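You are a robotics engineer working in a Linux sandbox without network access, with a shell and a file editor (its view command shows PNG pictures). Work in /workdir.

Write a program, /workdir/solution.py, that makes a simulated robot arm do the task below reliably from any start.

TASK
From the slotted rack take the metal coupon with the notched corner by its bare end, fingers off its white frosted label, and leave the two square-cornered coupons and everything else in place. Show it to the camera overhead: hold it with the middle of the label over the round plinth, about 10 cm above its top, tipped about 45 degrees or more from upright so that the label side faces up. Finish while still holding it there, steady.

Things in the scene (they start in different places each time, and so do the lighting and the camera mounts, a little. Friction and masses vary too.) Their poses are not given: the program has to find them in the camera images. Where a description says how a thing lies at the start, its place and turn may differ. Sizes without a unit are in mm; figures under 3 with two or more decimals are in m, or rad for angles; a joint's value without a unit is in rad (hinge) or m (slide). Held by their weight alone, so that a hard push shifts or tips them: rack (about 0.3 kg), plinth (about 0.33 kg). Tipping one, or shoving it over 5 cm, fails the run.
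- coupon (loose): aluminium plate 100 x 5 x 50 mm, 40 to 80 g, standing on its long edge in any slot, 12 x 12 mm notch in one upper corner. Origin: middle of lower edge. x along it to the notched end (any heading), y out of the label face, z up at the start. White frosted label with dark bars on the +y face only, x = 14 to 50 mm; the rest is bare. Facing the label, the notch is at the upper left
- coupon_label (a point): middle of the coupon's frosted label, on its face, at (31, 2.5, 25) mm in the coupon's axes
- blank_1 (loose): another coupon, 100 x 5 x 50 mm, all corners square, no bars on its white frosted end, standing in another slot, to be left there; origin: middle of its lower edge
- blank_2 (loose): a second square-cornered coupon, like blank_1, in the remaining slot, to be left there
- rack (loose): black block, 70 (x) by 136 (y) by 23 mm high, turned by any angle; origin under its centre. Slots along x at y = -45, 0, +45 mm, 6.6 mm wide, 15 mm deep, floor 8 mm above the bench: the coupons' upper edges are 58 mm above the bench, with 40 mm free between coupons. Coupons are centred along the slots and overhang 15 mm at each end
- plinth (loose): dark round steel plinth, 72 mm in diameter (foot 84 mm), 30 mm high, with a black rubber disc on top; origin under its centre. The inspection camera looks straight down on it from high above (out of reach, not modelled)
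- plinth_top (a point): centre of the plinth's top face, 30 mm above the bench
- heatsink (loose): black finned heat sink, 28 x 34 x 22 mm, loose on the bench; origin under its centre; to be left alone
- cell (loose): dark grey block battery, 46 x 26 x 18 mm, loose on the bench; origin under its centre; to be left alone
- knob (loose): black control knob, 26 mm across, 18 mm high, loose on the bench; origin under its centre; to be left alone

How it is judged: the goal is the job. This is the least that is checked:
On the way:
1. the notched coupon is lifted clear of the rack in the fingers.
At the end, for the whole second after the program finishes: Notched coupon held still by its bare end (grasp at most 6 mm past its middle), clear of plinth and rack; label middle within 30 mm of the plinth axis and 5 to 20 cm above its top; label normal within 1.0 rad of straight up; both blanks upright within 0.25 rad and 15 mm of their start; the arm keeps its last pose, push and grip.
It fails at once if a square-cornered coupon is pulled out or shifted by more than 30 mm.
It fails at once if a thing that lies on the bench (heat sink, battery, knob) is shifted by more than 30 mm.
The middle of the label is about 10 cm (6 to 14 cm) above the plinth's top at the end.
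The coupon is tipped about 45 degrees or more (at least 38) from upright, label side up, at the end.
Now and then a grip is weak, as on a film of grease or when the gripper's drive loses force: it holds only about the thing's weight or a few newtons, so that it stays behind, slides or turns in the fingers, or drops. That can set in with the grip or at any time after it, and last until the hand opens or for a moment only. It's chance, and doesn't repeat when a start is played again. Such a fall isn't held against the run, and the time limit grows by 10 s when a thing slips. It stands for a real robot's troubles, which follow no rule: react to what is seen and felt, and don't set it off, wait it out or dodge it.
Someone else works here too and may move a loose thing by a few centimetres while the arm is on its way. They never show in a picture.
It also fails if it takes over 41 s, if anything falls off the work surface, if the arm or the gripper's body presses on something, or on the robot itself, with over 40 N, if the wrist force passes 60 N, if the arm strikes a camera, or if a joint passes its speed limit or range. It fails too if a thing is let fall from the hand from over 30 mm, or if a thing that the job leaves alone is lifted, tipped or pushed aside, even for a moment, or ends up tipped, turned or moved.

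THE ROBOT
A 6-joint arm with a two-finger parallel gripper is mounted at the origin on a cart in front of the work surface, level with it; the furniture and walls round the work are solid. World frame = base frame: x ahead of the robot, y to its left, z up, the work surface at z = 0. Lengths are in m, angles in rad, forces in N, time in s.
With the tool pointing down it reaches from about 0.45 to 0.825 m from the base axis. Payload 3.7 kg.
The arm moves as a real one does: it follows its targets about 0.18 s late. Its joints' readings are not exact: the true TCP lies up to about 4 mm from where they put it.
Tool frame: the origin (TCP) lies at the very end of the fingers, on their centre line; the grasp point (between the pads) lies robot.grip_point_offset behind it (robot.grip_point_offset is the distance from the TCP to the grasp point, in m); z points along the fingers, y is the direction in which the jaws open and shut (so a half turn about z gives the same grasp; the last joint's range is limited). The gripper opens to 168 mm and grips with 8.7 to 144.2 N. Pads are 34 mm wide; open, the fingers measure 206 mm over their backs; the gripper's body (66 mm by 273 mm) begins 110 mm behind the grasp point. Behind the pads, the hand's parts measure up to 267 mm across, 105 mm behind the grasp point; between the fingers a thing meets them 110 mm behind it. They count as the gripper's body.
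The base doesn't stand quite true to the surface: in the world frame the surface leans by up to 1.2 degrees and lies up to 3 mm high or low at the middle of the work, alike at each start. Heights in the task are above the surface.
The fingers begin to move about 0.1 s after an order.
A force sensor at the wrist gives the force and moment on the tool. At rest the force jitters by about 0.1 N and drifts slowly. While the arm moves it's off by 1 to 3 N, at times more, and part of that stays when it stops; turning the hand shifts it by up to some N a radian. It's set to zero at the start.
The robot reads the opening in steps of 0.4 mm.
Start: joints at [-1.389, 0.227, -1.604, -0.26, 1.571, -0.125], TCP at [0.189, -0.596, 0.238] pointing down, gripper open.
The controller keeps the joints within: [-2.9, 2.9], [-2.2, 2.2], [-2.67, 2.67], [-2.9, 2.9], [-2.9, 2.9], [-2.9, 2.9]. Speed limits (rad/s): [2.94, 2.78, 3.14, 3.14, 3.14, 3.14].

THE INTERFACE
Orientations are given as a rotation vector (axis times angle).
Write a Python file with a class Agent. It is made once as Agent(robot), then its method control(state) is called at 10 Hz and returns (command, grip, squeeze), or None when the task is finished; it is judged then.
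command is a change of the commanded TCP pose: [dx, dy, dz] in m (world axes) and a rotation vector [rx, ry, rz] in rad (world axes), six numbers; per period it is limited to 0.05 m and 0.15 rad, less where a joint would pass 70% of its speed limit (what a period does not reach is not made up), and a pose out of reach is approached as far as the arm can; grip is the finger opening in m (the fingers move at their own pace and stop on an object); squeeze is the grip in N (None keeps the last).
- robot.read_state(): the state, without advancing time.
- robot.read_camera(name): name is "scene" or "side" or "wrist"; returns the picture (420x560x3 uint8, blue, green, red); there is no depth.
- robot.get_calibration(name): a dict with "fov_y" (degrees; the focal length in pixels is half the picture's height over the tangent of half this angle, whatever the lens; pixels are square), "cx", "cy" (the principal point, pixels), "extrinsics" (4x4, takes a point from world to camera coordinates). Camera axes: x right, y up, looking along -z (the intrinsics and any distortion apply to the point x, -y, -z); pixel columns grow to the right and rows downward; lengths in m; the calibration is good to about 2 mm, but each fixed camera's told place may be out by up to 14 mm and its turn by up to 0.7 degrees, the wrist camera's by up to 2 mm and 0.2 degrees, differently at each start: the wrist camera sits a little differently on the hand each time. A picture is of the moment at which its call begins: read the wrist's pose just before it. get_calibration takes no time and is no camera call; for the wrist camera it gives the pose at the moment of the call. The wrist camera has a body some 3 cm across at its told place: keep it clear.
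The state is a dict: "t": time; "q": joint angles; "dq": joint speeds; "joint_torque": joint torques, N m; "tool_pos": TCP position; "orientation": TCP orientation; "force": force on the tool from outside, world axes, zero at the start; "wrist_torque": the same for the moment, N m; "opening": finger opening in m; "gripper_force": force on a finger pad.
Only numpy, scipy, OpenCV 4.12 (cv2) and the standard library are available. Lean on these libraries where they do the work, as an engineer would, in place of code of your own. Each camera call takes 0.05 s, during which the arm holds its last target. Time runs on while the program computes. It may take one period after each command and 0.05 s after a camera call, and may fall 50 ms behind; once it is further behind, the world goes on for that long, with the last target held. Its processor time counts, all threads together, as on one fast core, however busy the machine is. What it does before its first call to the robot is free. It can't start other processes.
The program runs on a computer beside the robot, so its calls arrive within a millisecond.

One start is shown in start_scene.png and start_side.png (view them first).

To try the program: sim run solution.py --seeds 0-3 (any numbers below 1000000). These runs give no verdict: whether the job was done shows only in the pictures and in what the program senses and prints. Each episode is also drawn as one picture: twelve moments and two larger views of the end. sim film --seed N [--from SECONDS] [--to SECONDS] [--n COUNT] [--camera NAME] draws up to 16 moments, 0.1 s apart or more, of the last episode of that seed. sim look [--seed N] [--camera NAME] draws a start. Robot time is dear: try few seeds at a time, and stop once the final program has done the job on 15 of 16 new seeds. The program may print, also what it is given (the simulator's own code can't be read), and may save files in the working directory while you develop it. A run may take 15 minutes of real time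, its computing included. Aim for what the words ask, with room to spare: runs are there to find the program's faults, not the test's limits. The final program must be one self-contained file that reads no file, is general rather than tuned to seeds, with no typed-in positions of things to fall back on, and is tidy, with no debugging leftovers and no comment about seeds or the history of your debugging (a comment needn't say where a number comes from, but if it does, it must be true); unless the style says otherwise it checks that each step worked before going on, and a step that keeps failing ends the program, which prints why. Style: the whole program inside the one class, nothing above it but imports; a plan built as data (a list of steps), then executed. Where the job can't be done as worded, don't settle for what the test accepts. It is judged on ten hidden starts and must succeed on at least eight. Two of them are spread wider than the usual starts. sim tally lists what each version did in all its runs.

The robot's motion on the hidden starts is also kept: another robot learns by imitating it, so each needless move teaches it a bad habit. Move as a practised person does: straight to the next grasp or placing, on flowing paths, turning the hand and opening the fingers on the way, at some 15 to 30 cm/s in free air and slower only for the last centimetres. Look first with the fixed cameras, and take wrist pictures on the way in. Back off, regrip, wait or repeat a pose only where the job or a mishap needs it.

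View /workdir/start_scene.png

View /workdir/start_side.png

```bash
cd /workdir; ls -la; sim --help; sim run --help; sim look --help; sim film --help; nproc; python3 -V
```

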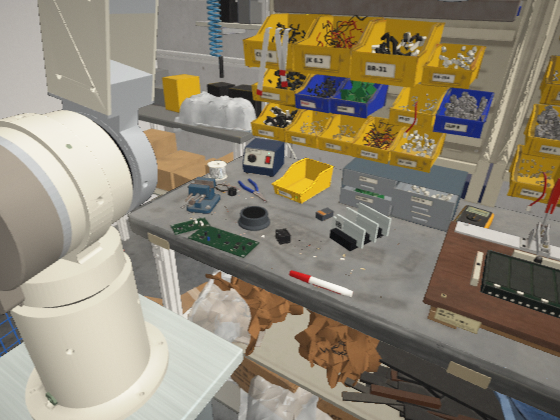

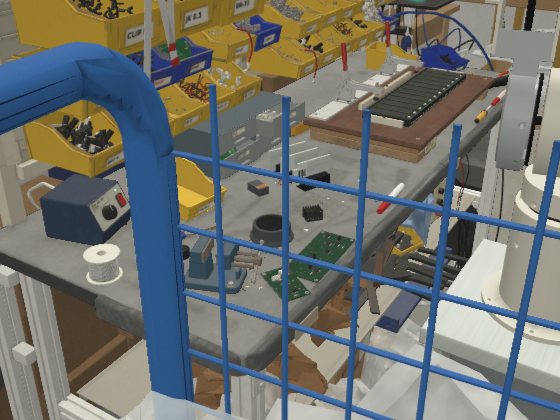

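```text
total 732
drwxr-xr-x  3 agent agent   4096 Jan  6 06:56 .
drwxr-xr-x 23 root  root    4096 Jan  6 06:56 ..
drwxr-xr-x  2 agent agent   4096 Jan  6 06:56 pics
-rw-r--r--  1 agent agent 375778 Jan  1  1970 start_scene.png
-rw-r--r--  1 agent agent 360345 Jan  1  1970 start_side.png
usage: sim [-h] {run,look,film,tally} ...

positional arguments:
  {run,look,film,tally}

options:
  -h, --help            show this help message and exit
usage: sim run [-h] [--seeds SEEDS] [--film] program

positional arguments:
  program

options:
  -h, --help     show this help message and exit
  --seeds SEEDS
  --film
usage: sim look [-h] [--seed SEED] [--camera CAMERA]

options:
  -h, --help       show this help message and exit
  --seed SEED
  --camera CAMERA
usage: sim film [-h] [--seed SEED] [--from START] [--to STOP] [--n N]
                [--camera CAMERA]

options:
  -h, --help       show this help message and exit
  --seed SEED
  --from START
  --to STOP
  --n N
  --camera CAMERA
4
Python 3.13.15
```

```bash
cd /workdir; mkdir -p dev; cat > dev/probe.py <<'E'
import numpy as np, cv2, pickle, time
class Agent:
    def __init__(s, robot):
        s.r=robot
        np.set_printoptions(precision=4,suppress=True)
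        print([a for a in dir(robot) if not a.startswith('_')], robot.grip_point_offset)
        st=robot.read_state(); print(st)
        d={'state':st}
        for n in ['scene','side','wrist']:
            c=robot.get_calibration(n); print(n,c, np.linalg.inv(c['extrinsics'])); d[n]=(robot.read_camera(n),c)
        pickle.dump(d,open('/workdir/dev/start_%d.pkl'%(time.time()*1000),'wb'))
    def control(s,st): return None
E
sim run dev/probe.py --seeds 0; ls dev pics; for i in 1 2 3; do sim look --seed $i; done
```

```text
seed 0: ran (1.45 s)
  peaks (forces smoothed over 0.04 s; joint_speed as a share of its limit): {'wrist_N': 0.02, 'joint_speed': 0.0}
  printed:
    ['IKError', 'get_calibration', 'grip_point_offset', 'read_camera', 'read_state'] 0.0115
    {'t': 0.0, 'q': array([-1.3891,  0.2272, -1.605 , -0.2595,  1.5708, -0.1251]), 'dq': array([ 0.0006, -0.0003, -0.001 , -0.0001, -0.0011, -0.0001]), 'joint_torque': array([  0.1851, -44.2136,  33.7999,  -8.8652,   0.0114,   0.0113]), 'tool_pos': array([ 0.1887, -0.5953,  0.2376]), 'orientation': array([-2.5338,  1.8552,  0.0021]), 'force': array([0., 0., 0.]), 'wrist_torque': array([-0.0001, -0.0008,  0.0005]), 'gripper_force': 0.0, 'opening': 0.167926}
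    scene {'fov_y': 59.28341129466523, 'cx': 277.9753968031524, 'cy': 208.58195694159733, 'extrinsics': array([[ 0.4882, -0.8712, -0.0514, -0.2763],
           [ 0.4566,  0.2048,  0.8658, -0.2623],
           [-0.7437, -0.4462,  0.4977, -0.5885],
           [ 0.    ,  0.    ,  0.    ,  1.    ]])} [[ 0.4882  0.4566 -0.7437 -0.1831]
     [-0.8712  0.2048 -0.4462 -0.4496]
     [-0.0514  0.8658  0.4977  0.5058]
     [ 0.      0.      0.      1.    ]]
    side {'fov_y': 35.04027913914977, 'cx': 283.64558627023297, 'cy': 194.6316938075516, 'extrinsics': array([[-0.8473, -0.5311, -0.0094,  0.4075],
           [ 0.2418, -0.4013,  0.8834, -0.1674],
           [-0.473 ,  0.7462,  0.4684, -1.0887],
           [ 0.    ,  0.    ,  0.    ,  1.    ]])} [[-0.8473  0.2418 -0.473  -0.1292]
     [-0.5311 -0.4013  0.7462  0.9617]
     [-0.0094  0.8834  0.4684  0.6617]
     [ 0.      0.      0.      1.    ]]
    wrist {'fov_y': 67.77698582655854, 'cx': 273.4019281400966, 'cy': 214.52209738668222, 'extrinsics': array([[-0.9533, -0.3019,  0.0002,  0.0029],
           [ 0.293 , -0.9254, -0.2404, -0.5755],
           [ 0.0727, -0.2292,  0.9707, -0.6139],
           [ 0.    ,  0.    ,  0.    ,  1.    ]])} [[-0.9533  0.293   0.0727  0.216 ]
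     [-0.3019 -0.9254 -0.2292 -0.6724]
     [ 0.0002 -0.2404  0.9707  0.4575]
     [ 0.      0.      0.      1.    ]]
1 run
dev:
probe.py
start_1799218591952.pkl

pics:
picture: /workdir/pics/look_1.png
picture: /workdir/pics/look_2.png
picture: /workdir/pics/look_3.png
```

View /workdir/pics/look_1.png

View /workdir/pics/look_2.png

View /workdir/pics/look_3.png

```bash
cd /workdir; python3 -c "
import pickle,glob,cv2,numpy as np
d=pickle.load(open(glob.glob('dev/start_*')[0],'rb'))
cv2.imwrite('dev/a.png',np.hstack([d[n][0] for n in ['scene','side','wrist']]))"; ls pics
```

View /workdir/dev/a.png

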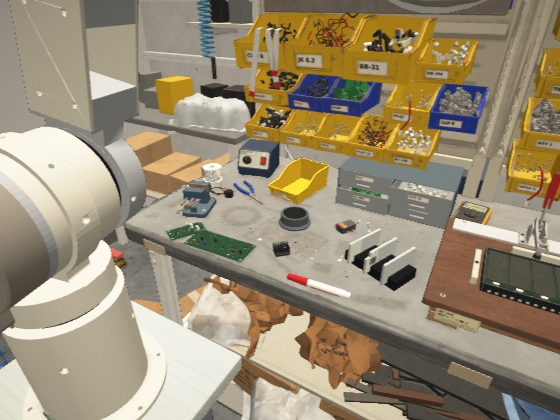

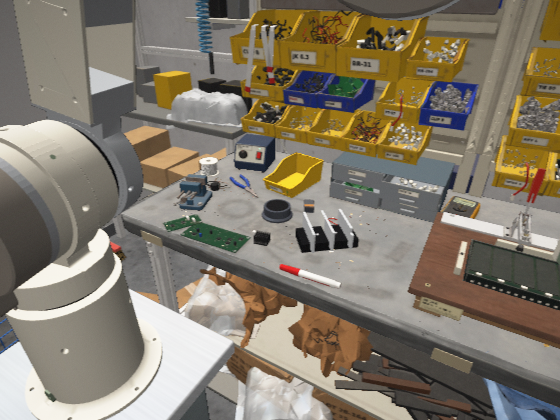

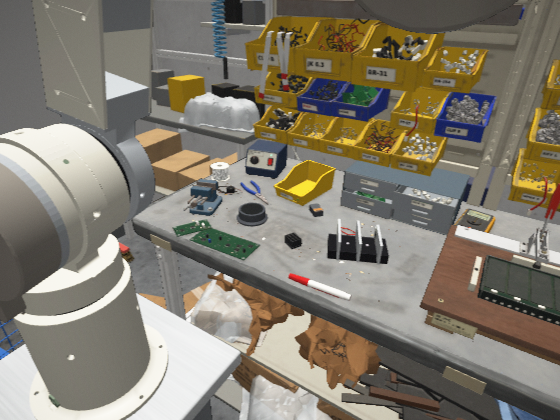

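```text
look_1.png
look_2.png
look_3.png
```

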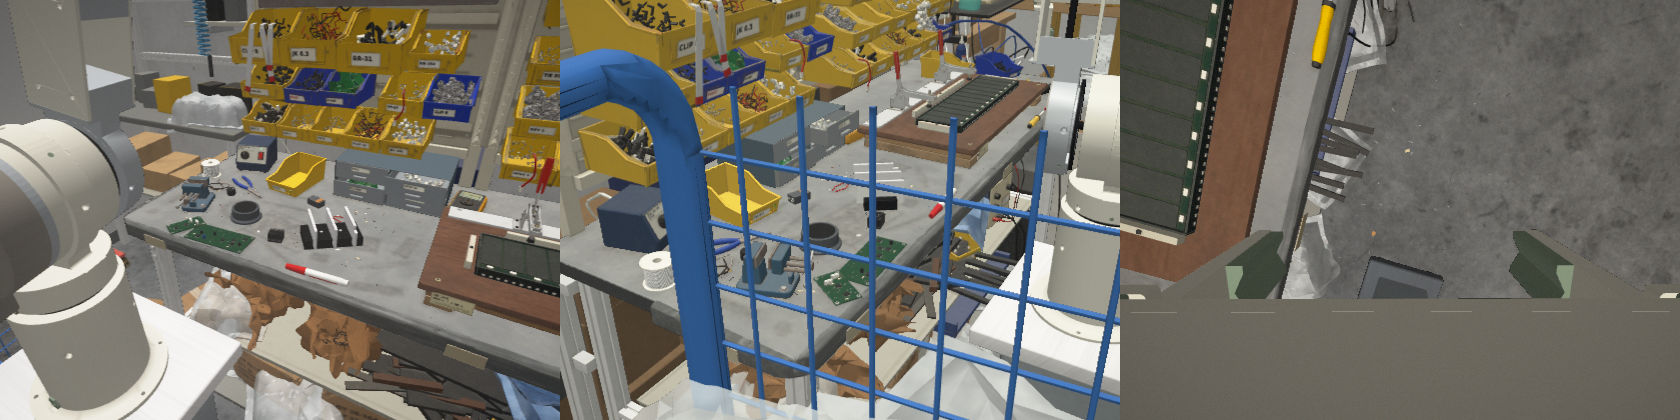

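```bash
cd /workdir; python3 -c "
import pickle,glob,cv2,numpy as np
from scipy.spatial.transform import Rotation as R
np.set_printoptions(precision=4,suppress=True)
d=pickle.load(open(glob.glob('dev/start_*')[0],'rb'))
c=d['scene'][1];T=np.linalg.inv(c['extrinsics']);f=210/np.tan(np.radians(c['fov_y']/2))
for n,(u,v) in dict(rack=(333,241),pl=(246,219),bin=(290,195),drawL=(335,198),drawR=(447,220),vise=(195,208),wood=(420,295),wood2=(450,225),solder=(255,173),edge=(280,285)).items():
  r=T[:3,:3]@[(u-c['cx'])/f,-(v-c['cy'])/f,-1];print(n,T[:3,3]-r*T[2,3]/r[2])
s=d['state'];Rt=R.from_rotvec(s['orientation']).as_matrix();print(Rt)
W=np.linalg.inv(d['wrist'][1]['extrinsics']);print(Rt.T@W[:3,:3],Rt.T@(W[:3,3]-s['tool_pos']))
"
cat > dev/survey.py <<'E'
import numpy as np, cv2, pickle, time
from scipy.spatial.transform import Rotation as R
class Agent:
    def __init__(s, robot):
        s.r=robot; st=robot.read_state()
        s.p=st['tool_pos'].copy(); s.R=R.from_rotvec(st['orientation'])
        s.log=[]; s.pics=[]
        for n in ['scene','side']: s.snap(n)
        def o(yaw,tx=0,ty=0): return R.from_euler('xy',[tx,ty],degrees=True)*R.from_euler('z',yaw,degrees=True)*R.from_euler('x',180,degrees=True)
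        x=s.R.as_matrix()[:,0]; y0=np.degrees(np.arctan2(x[1],x[0])); print(y0)
        b=0 if abs(y0)<90 else 180
        s.w=[([.47,-.36,.24],o(b-35),.1),([.53,-.15,.2],o(b-10),.026),([.56,-.08,.13],o(b+30),.026),([.56,.1,.2],o(b+80),.026),([.6,.1,.2],o(b+90,0,-45),.026),([.58,.05,.22],o(b+20,30,-10),.0)]
        s.i=0; s.hold=0
    def snap(s,n):
        st=s.r.read_state(); c=s.r.get_calibration(n); s.pics.append((n,s.r.read_camera(n),c,st))
    def control(s,st):
        s.log.append((st,s.p.copy(),s.R.as_rotvec()))
        if s.i==len(s.w):
            pickle.dump((s.log,s.pics),open('/workdir/dev/survey_%d.pkl'%(time.time()*1000),'wb')); return None
        p,Q,g=s.w[s.i]
        dp=np.array(p)-s.p; dr=(Q*s.R.inv()).as_rotvec()
        n=max(np.linalg.norm(dp)/.025,np.linalg.norm(dr)/.1,1)
        if len(s.log)%3==0: s.snap('wrist')
        if n==1:
            s.hold+=1
            if s.hold>(5 if s.i in(2,4,5) else 0):
                s.i+=1;s.hold=0
                if s.i==5: s.snap('scene'); s.snap('side')
        dp/=n;dr/=n;s.p+=dp;s.R=R.from_rotvec(dr)*s.R
        return np.r_[dp,dr],g,40
E
sim run dev/survey.py --seeds 0
```

```text
rack [ 0.4923 -0.1901  0.    ]
pl [0.4896 0.0545 0.    ]
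bin [0.6569 0.0106 0.    ]
drawL [ 0.6924 -0.1156  0.    ]
drawR [ 0.6966 -0.4119  0.    ]
vise [0.4791 0.2207 0.    ]
wood [ 0.3961 -0.4053  0.    ]
wood2 [ 0.6756 -0.4216  0.    ]
solder [0.7489 0.1905 0.    ]
edge [ 0.3038 -0.1516  0.    ]
[[ 0.302  -0.9533 -0.0003]
 [-0.9533 -0.302   0.0018]
 [-0.0018 -0.0002 -1.    ]]
[[-0.0001  0.9711  0.2386]
 [ 1.      0.0002 -0.0003]
 [-0.0004  0.2386 -0.9711]] [ 0.0813 -0.0028 -0.2201]
seed 0: stopped at 5.13 s: the arm or the gripper's body pressed on something with over 40 N (gripper body/arm wrist3 on bins_l1_c16) (5.13 s)
  peaks (forces smoothed over 0.04 s; joint_speed as a share of its limit): {'wrist_N': 45.23, 'joint_speed': 0.25}
  printed:
    -72.42174885487626
seed 0 drawn, picture: /workdir/pics/film_2_0.png
1 run
```

View /workdir/pics/film_2_0.png

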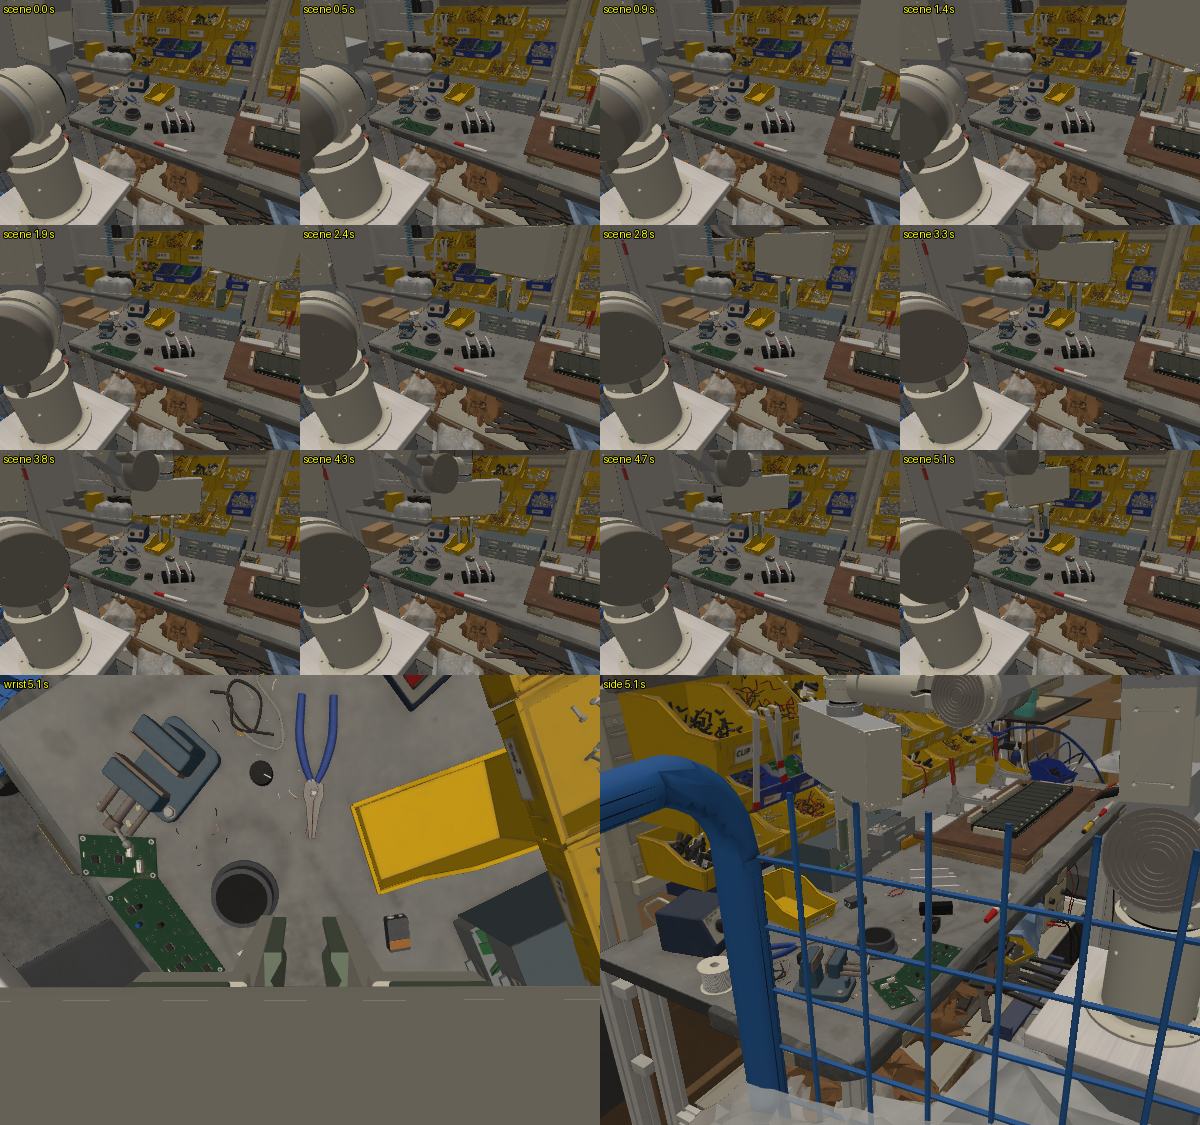

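```bash
cd /workdir; python3 - <<'E'
s=open('dev/survey.py').read()
import re
s=re.sub(r"s\.w=\[.*\n","s.w=[([.42,-.38,.22],o(-40),.1),([.47,-.22,.15],o(-10),.026),([.48,-.19,.09],o(10),.026),([.48,-.05,.15],o(10),.026),([.49,.03,.15],o(0,45,0),.026),([.50,.03,.16],o(30,15,-20),.0)]\n",s)
s=s.replace("if s.i==len(s.w):\n            pickle.dump((s.log,s.pics),open('/workdir/dev/survey_%d.pkl'%(time.time()*1000),'wb')); return None","if s.i==len(s.w) or len(s.log)%15==0: pickle.dump((s.log,s.pics),open(s.fn,'wb'))\n        if s.i==len(s.w): return None")
s=s.replace("s.log=[];","s.fn='/workdir/dev/survey_%d.pkl'%(time.time()*1000); s.log=[];")
open('dev/survey.py','w').write(s)
E
sim run dev/survey.py --seeds 0; ls dev
```

```text
seed 0: ran (9.2 s)
  peaks (forces smoothed over 0.04 s; joint_speed as a share of its limit): {'wrist_N': 3.32, 'joint_speed': 0.39}
  printed:
    -72.42174885487626
seed 0 drawn, picture: /workdir/pics/film_3_0.png
1 run
a.png
probe.py
start_1799218591952.pkl
survey.py
survey_1799218715844.pkl
```

View /workdir/pics/film_3_0.png

```bash
cd /workdir; python3 -c "
import pickle,glob,cv2,numpy as np
np.set_printoptions(precision=4,suppress=True,linewidth=200)
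log,pics=pickle.load(open(glob.glob('dev/survey_*')[0],'rb'))
W=[p for p in pics if p[0]=='wrist']
for i,p in enumerate(W): print(i,round(p[3]['t'],2),p[3]['tool_pos'],p[3]['q'],p[3]['opening'],p[3]['force'],p[3]['wrist_torque'],p[3]['gripper_force'])
ims=[W[i][1] for i in [3,5,6,7,8,9,11,14,18]]
cv2.imwrite('dev/a.png',np.vstack([np.hstack(ims[i:i+3]) for i in (0,3,6)]))
for st,p,r in log[:40]: print(round(st['t'],3),st['tool_pos'],p,st['opening'])
"
```

View /workdir/dev/a.png

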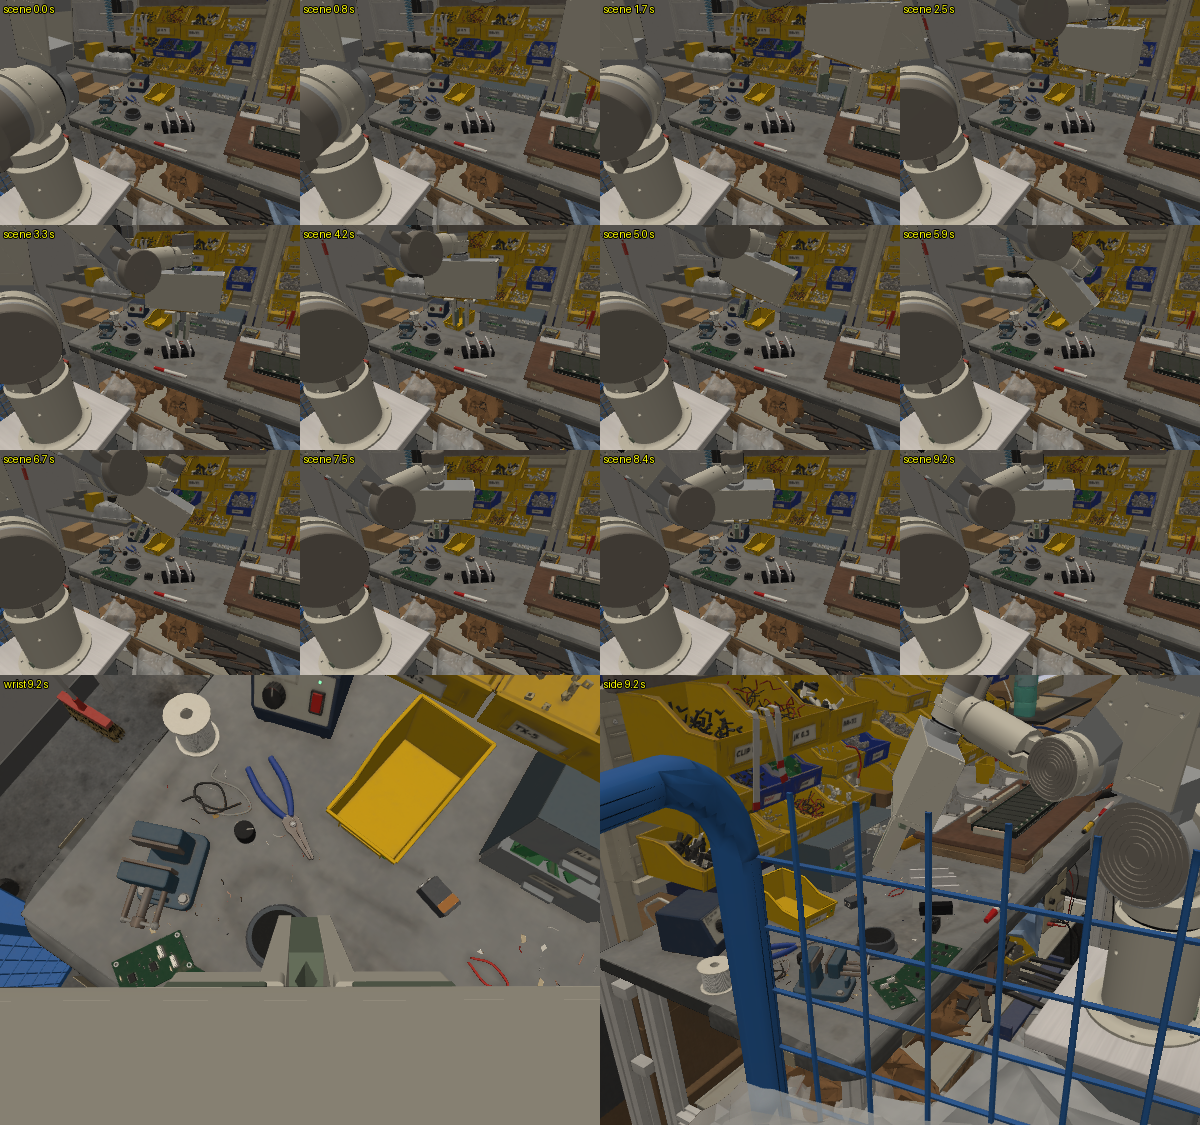

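```text
0 0.3 [ 0.1974 -0.5865  0.2355] [-1.3725  0.2138 -1.6268 -0.2661  1.5706 -0.1309] 0.15820199999999998 [-3.0544 -1.7621  0.1765] [-0.2371  0.2604 -0.0116] 0.0
1 0.65 [ 0.2512 -0.5384  0.2343] [-1.2659  0.1393 -1.7226 -0.2921  1.5706 -0.1534] 0.10509399999999999 [-1.431   1.3582 -0.1286] [-0.0202  0.076   0.0027] 0.0
2 1.0 [ 0.3056 -0.4877  0.23  ] [-1.1472  0.0884 -1.7937 -0.3128  1.5709 -0.1678] 0.099858 [-1.1506  0.0294 -1.2399] [-0.0218  0.083  -0.0043] 0.0
3 1.35 [ 0.3603 -0.4367  0.2261] [-1.0193  0.064  -1.8336 -0.3292  1.571  -0.174 ] 0.099858 [-2.2076  0.7619 -2.0426] [-0.0236  0.0998 -0.0095] 0.0
4 1.7 [ 0.4119 -0.3881  0.2227] [-0.8941  0.0647 -1.8459 -0.3451  1.571  -0.1788] 0.099858 [-0.6863 -1.157   1.2273] [-0.1186 -0.0263 -0.0061] 0.0
5 2.05 [ 0.4366 -0.3287  0.1984] [-0.7887  0.0372 -1.9535 -0.4228  1.571  -0.2611] 0.05236 [-0.1838 -0.5728  0.332 ] [-0.0629  0.0836  0.0113] 0.0
6 2.4 [ 0.4575 -0.2631  0.17  ] [-0.6704  0.0233 -2.0663 -0.5223  1.5711 -0.358 ] 0.02618 [-2.3669 -1.1128 -1.3029] [-0.0426  0.1188  0.0114] 0.0
7 2.75 [ 0.473  -0.2191  0.1452] [-0.5843  0.0474 -2.1367 -0.6229  1.5715 -0.463 ] 0.02618 [-1.7918 -0.2449  0.567 ] [-0.0698  0.1154  0.0095] 0.0
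8 3.1 [ 0.4786 -0.1948  0.0984] [-0.5386  0.1461 -2.2041 -0.7799  1.5715 -0.6654] 0.02618 [-1.706   0.3723 -0.9943] [0.0384 0.0568 0.0265] 0.0
9 3.45 [ 0.4804 -0.1915  0.0922] [-0.5311  0.1632 -2.2136 -0.8097  1.5715 -0.7034] 0.02618 [-3.2671 -1.5795 -0.0103] [-0.0316  0.1346  0.0312] 0.0
10 3.8 [ 0.4785 -0.178   0.0938] [-0.51    0.143  -2.2228 -0.7905  1.5716 -0.6804] 0.02618 [-2.8736 -4.2426 -1.7237] [-0.2916  0.1713  0.0201] 0.0
11 4.15 [ 0.4808 -0.1129  0.1242] [-0.3901  0.0158 -2.2435 -0.6904  1.5721 -0.5648] 0.02618 [-2.5722 -2.9455 -1.1133] [-0.082   0.1212  0.0336] 0.0
12 4.5 [ 0.4807 -0.0531  0.1491] [-0.278  -0.0735 -2.234  -0.5914  1.5798 -0.4574] 0.02618 [-3.0265  0.7835  0.6356] [0.1609 0.1386 0.0348] 0.0
13 4.85 [ 0.4824 -0.0252  0.1504] [-0.3546 -0.0564 -2.1632 -0.4407  1.7827 -0.4938] 0.02618 [-2.5731 -2.4788 -0.085 ] [-0.6626  0.0559  0.0447] 0.0
14 5.2 [0.4859 0.0043 0.1506] [-0.4528  0.0103 -2.082  -0.2584  2.0285 -0.5794] 0.025806 [-2.5023 -2.6461 -0.142 ] [-1.3665  0.0186  0.0719] 0.0
15 5.55 [0.4888 0.027  0.1494] [-0.5173  0.0956 -2.0155 -0.0971  2.211  -0.6705] 0.025806 [-2.772  -1.4485  0.4704] [-2.0014  0.0273  0.1036] 0.0
16 5.9 [0.4902 0.0299 0.1515] [-0.5214  0.1011 -2.008  -0.0796  2.2306 -0.682 ] 0.025806 [-2.6254 -1.3485  0.8112] [-1.9441  0.0358  0.0775] 0.0
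17 6.35 [0.4914 0.0278 0.1499] [-0.5143  0.0825 -2.0402 -0.1359  2.2139 -0.6894] 0.016456 [-2.6056 -2.5428 -0.029 ] [-2.0533  0.051   0.0585] 0.0
18 6.7 [0.4947 0.0285 0.1542] [-0.4566 -0.0369 -2.2115 -0.4133  2.1278 -0.7266] 0.000374 [-1.2836 -1.739   0.4661] [-1.5625  0.298   0.0762] 0.0
19 7.05 [0.4985 0.0284 0.158 ] [-0.3918 -0.1152 -2.3981 -0.7542  2.0289 -0.7818] 0.000374 [-2.9182 -2.6095  0.1295] [-1.1497  0.6497  0.0799] 0.0
20 7.4 [0.5001 0.0301 0.1603] [-0.3339 -0.1114 -2.551  -1.0937  1.9441 -0.842 ] 0.000374 [-3.4598 -1.4058 -0.6242] [-0.7871  1.0349  0.1012] 0.0
21 7.75 [0.5006 0.029  0.1616] [-0.3278 -0.1061 -2.5691 -1.1421  1.9316 -0.8506] 0.000374 [-2.6442 -1.8941 -1.2263] [-0.8034  1.0029  0.0486] 0.0
0.1 [ 0.1887 -0.5953  0.2376] [ 0.1887 -0.5953  0.2376] 0.167926
0.2 [ 0.1893 -0.5947  0.2373] [ 0.207  -0.5783  0.2362] 0.167926
0.3 [ 0.1974 -0.5865  0.2355] [ 0.2252 -0.5613  0.2348] 0.15820199999999998
0.45 [ 0.2205 -0.5666  0.2364] [ 0.2435 -0.5443  0.2334] 0.135762
0.55 [ 0.2348 -0.5541  0.2363] [ 0.2618 -0.5273  0.232 ] 0.120054
0.65 [ 0.2512 -0.5384  0.2343] [ 0.28   -0.5103  0.2306] 0.10509399999999999
0.8 [ 0.2754 -0.5161  0.2331] [ 0.2983 -0.4933  0.2293] 0.100232
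0.9 [ 0.2891 -0.5033  0.2318] [ 0.3166 -0.4763  0.2279] 0.099858
1.0 [ 0.3056 -0.4877  0.23  ] [ 0.3348 -0.4593  0.2265] 0.099858
1.15 [ 0.3298 -0.4652  0.2286] [ 0.3531 -0.4423  0.2251] 0.099858
1.25 [ 0.3438 -0.4522  0.2275] [ 0.3714 -0.4253  0.2237] 0.099858
1.35 [ 0.3603 -0.4367  0.2261] [ 0.3897 -0.4083  0.2223] 0.099858
1.5 [ 0.3844 -0.414   0.2243] [ 0.4079 -0.3912  0.2209] 0.099858
1.6 [ 0.3982 -0.4014  0.2239] [ 0.42 -0.38  0.22] 0.099858
1.7 [ 0.4119 -0.3881  0.2227] [ 0.4269 -0.358   0.2104] 0.099858
1.85 [ 0.4246 -0.3642  0.2134] [ 0.4338 -0.336   0.2007] 0.08302799999999999
1.95 [ 0.4303 -0.3485  0.2068] [ 0.4406 -0.3139  0.1911] 0.06769399999999999
2.05 [ 0.4366 -0.3287  0.1984] [ 0.4475 -0.2919  0.1815] 0.05236
2.2 [ 0.4456 -0.2995  0.1861] [ 0.4544 -0.2699  0.1718] 0.02992
2.3 [ 0.4513 -0.2831  0.1789] [ 0.4613 -0.2479  0.1622] 0.026553999999999998
2.4 [ 0.4575 -0.2631  0.17  ] [ 0.4682 -0.2259  0.1526] 0.02618
2.55 [ 0.466  -0.2343  0.158 ] [ 0.47 -0.22  0.15] 0.02618
2.65 [ 0.4695 -0.2254  0.1537] [ 0.4729 -0.2114  0.1328] 0.02618
2.75 [ 0.473  -0.2191  0.1452] [ 0.4757 -0.2028  0.1156] 0.02618
2.9 [ 0.475  -0.2071  0.1227] [ 0.4786 -0.1942  0.0984] 0.02618
3.0 [ 0.4776 -0.201   0.1104] [ 0.48 -0.19  0.09] 0.02618
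3.1 [ 0.4786 -0.1948  0.0984] [ 0.48 -0.19  0.09] 0.02618
3.25 [ 0.4792 -0.1912  0.0914] [ 0.48 -0.19  0.09] 0.02618
3.35 [ 0.4802 -0.1915  0.0921] [ 0.48 -0.19  0.09] 0.02618
3.45 [ 0.4804 -0.1915  0.0922] [ 0.48 -0.19  0.09] 0.02618
3.6 [ 0.4804 -0.1911  0.092 ] [ 0.48 -0.19  0.09] 0.02618
3.7 [ 0.4802 -0.1898  0.0917] [ 0.48   -0.167   0.0998] 0.02618
3.8 [ 0.4785 -0.178   0.0938] [ 0.48   -0.144   0.1097] 0.02618
3.95 [ 0.481  -0.1515  0.1081] [ 0.48   -0.1211  0.1195] 0.02618
4.05 [ 0.481  -0.1339  0.1157] [ 0.48   -0.0981  0.1294] 0.02618
4.15 [ 0.4808 -0.1129  0.1242] [ 0.48   -0.0751  0.1392] 0.02618
4.3 [ 0.481  -0.0826  0.1376] [ 0.48   -0.0521  0.1491] 0.02618
4.4 [ 0.4802 -0.0657  0.144 ] [ 0.48 -0.05  0.15] 0.02618
4.5 [ 0.4807 -0.0531  0.1491] [ 0.4812 -0.04    0.15  ] 0.02618
4.65 [ 0.4811 -0.0414  0.1505] [ 0.4825 -0.0301  0.15  ] 0.02618
```

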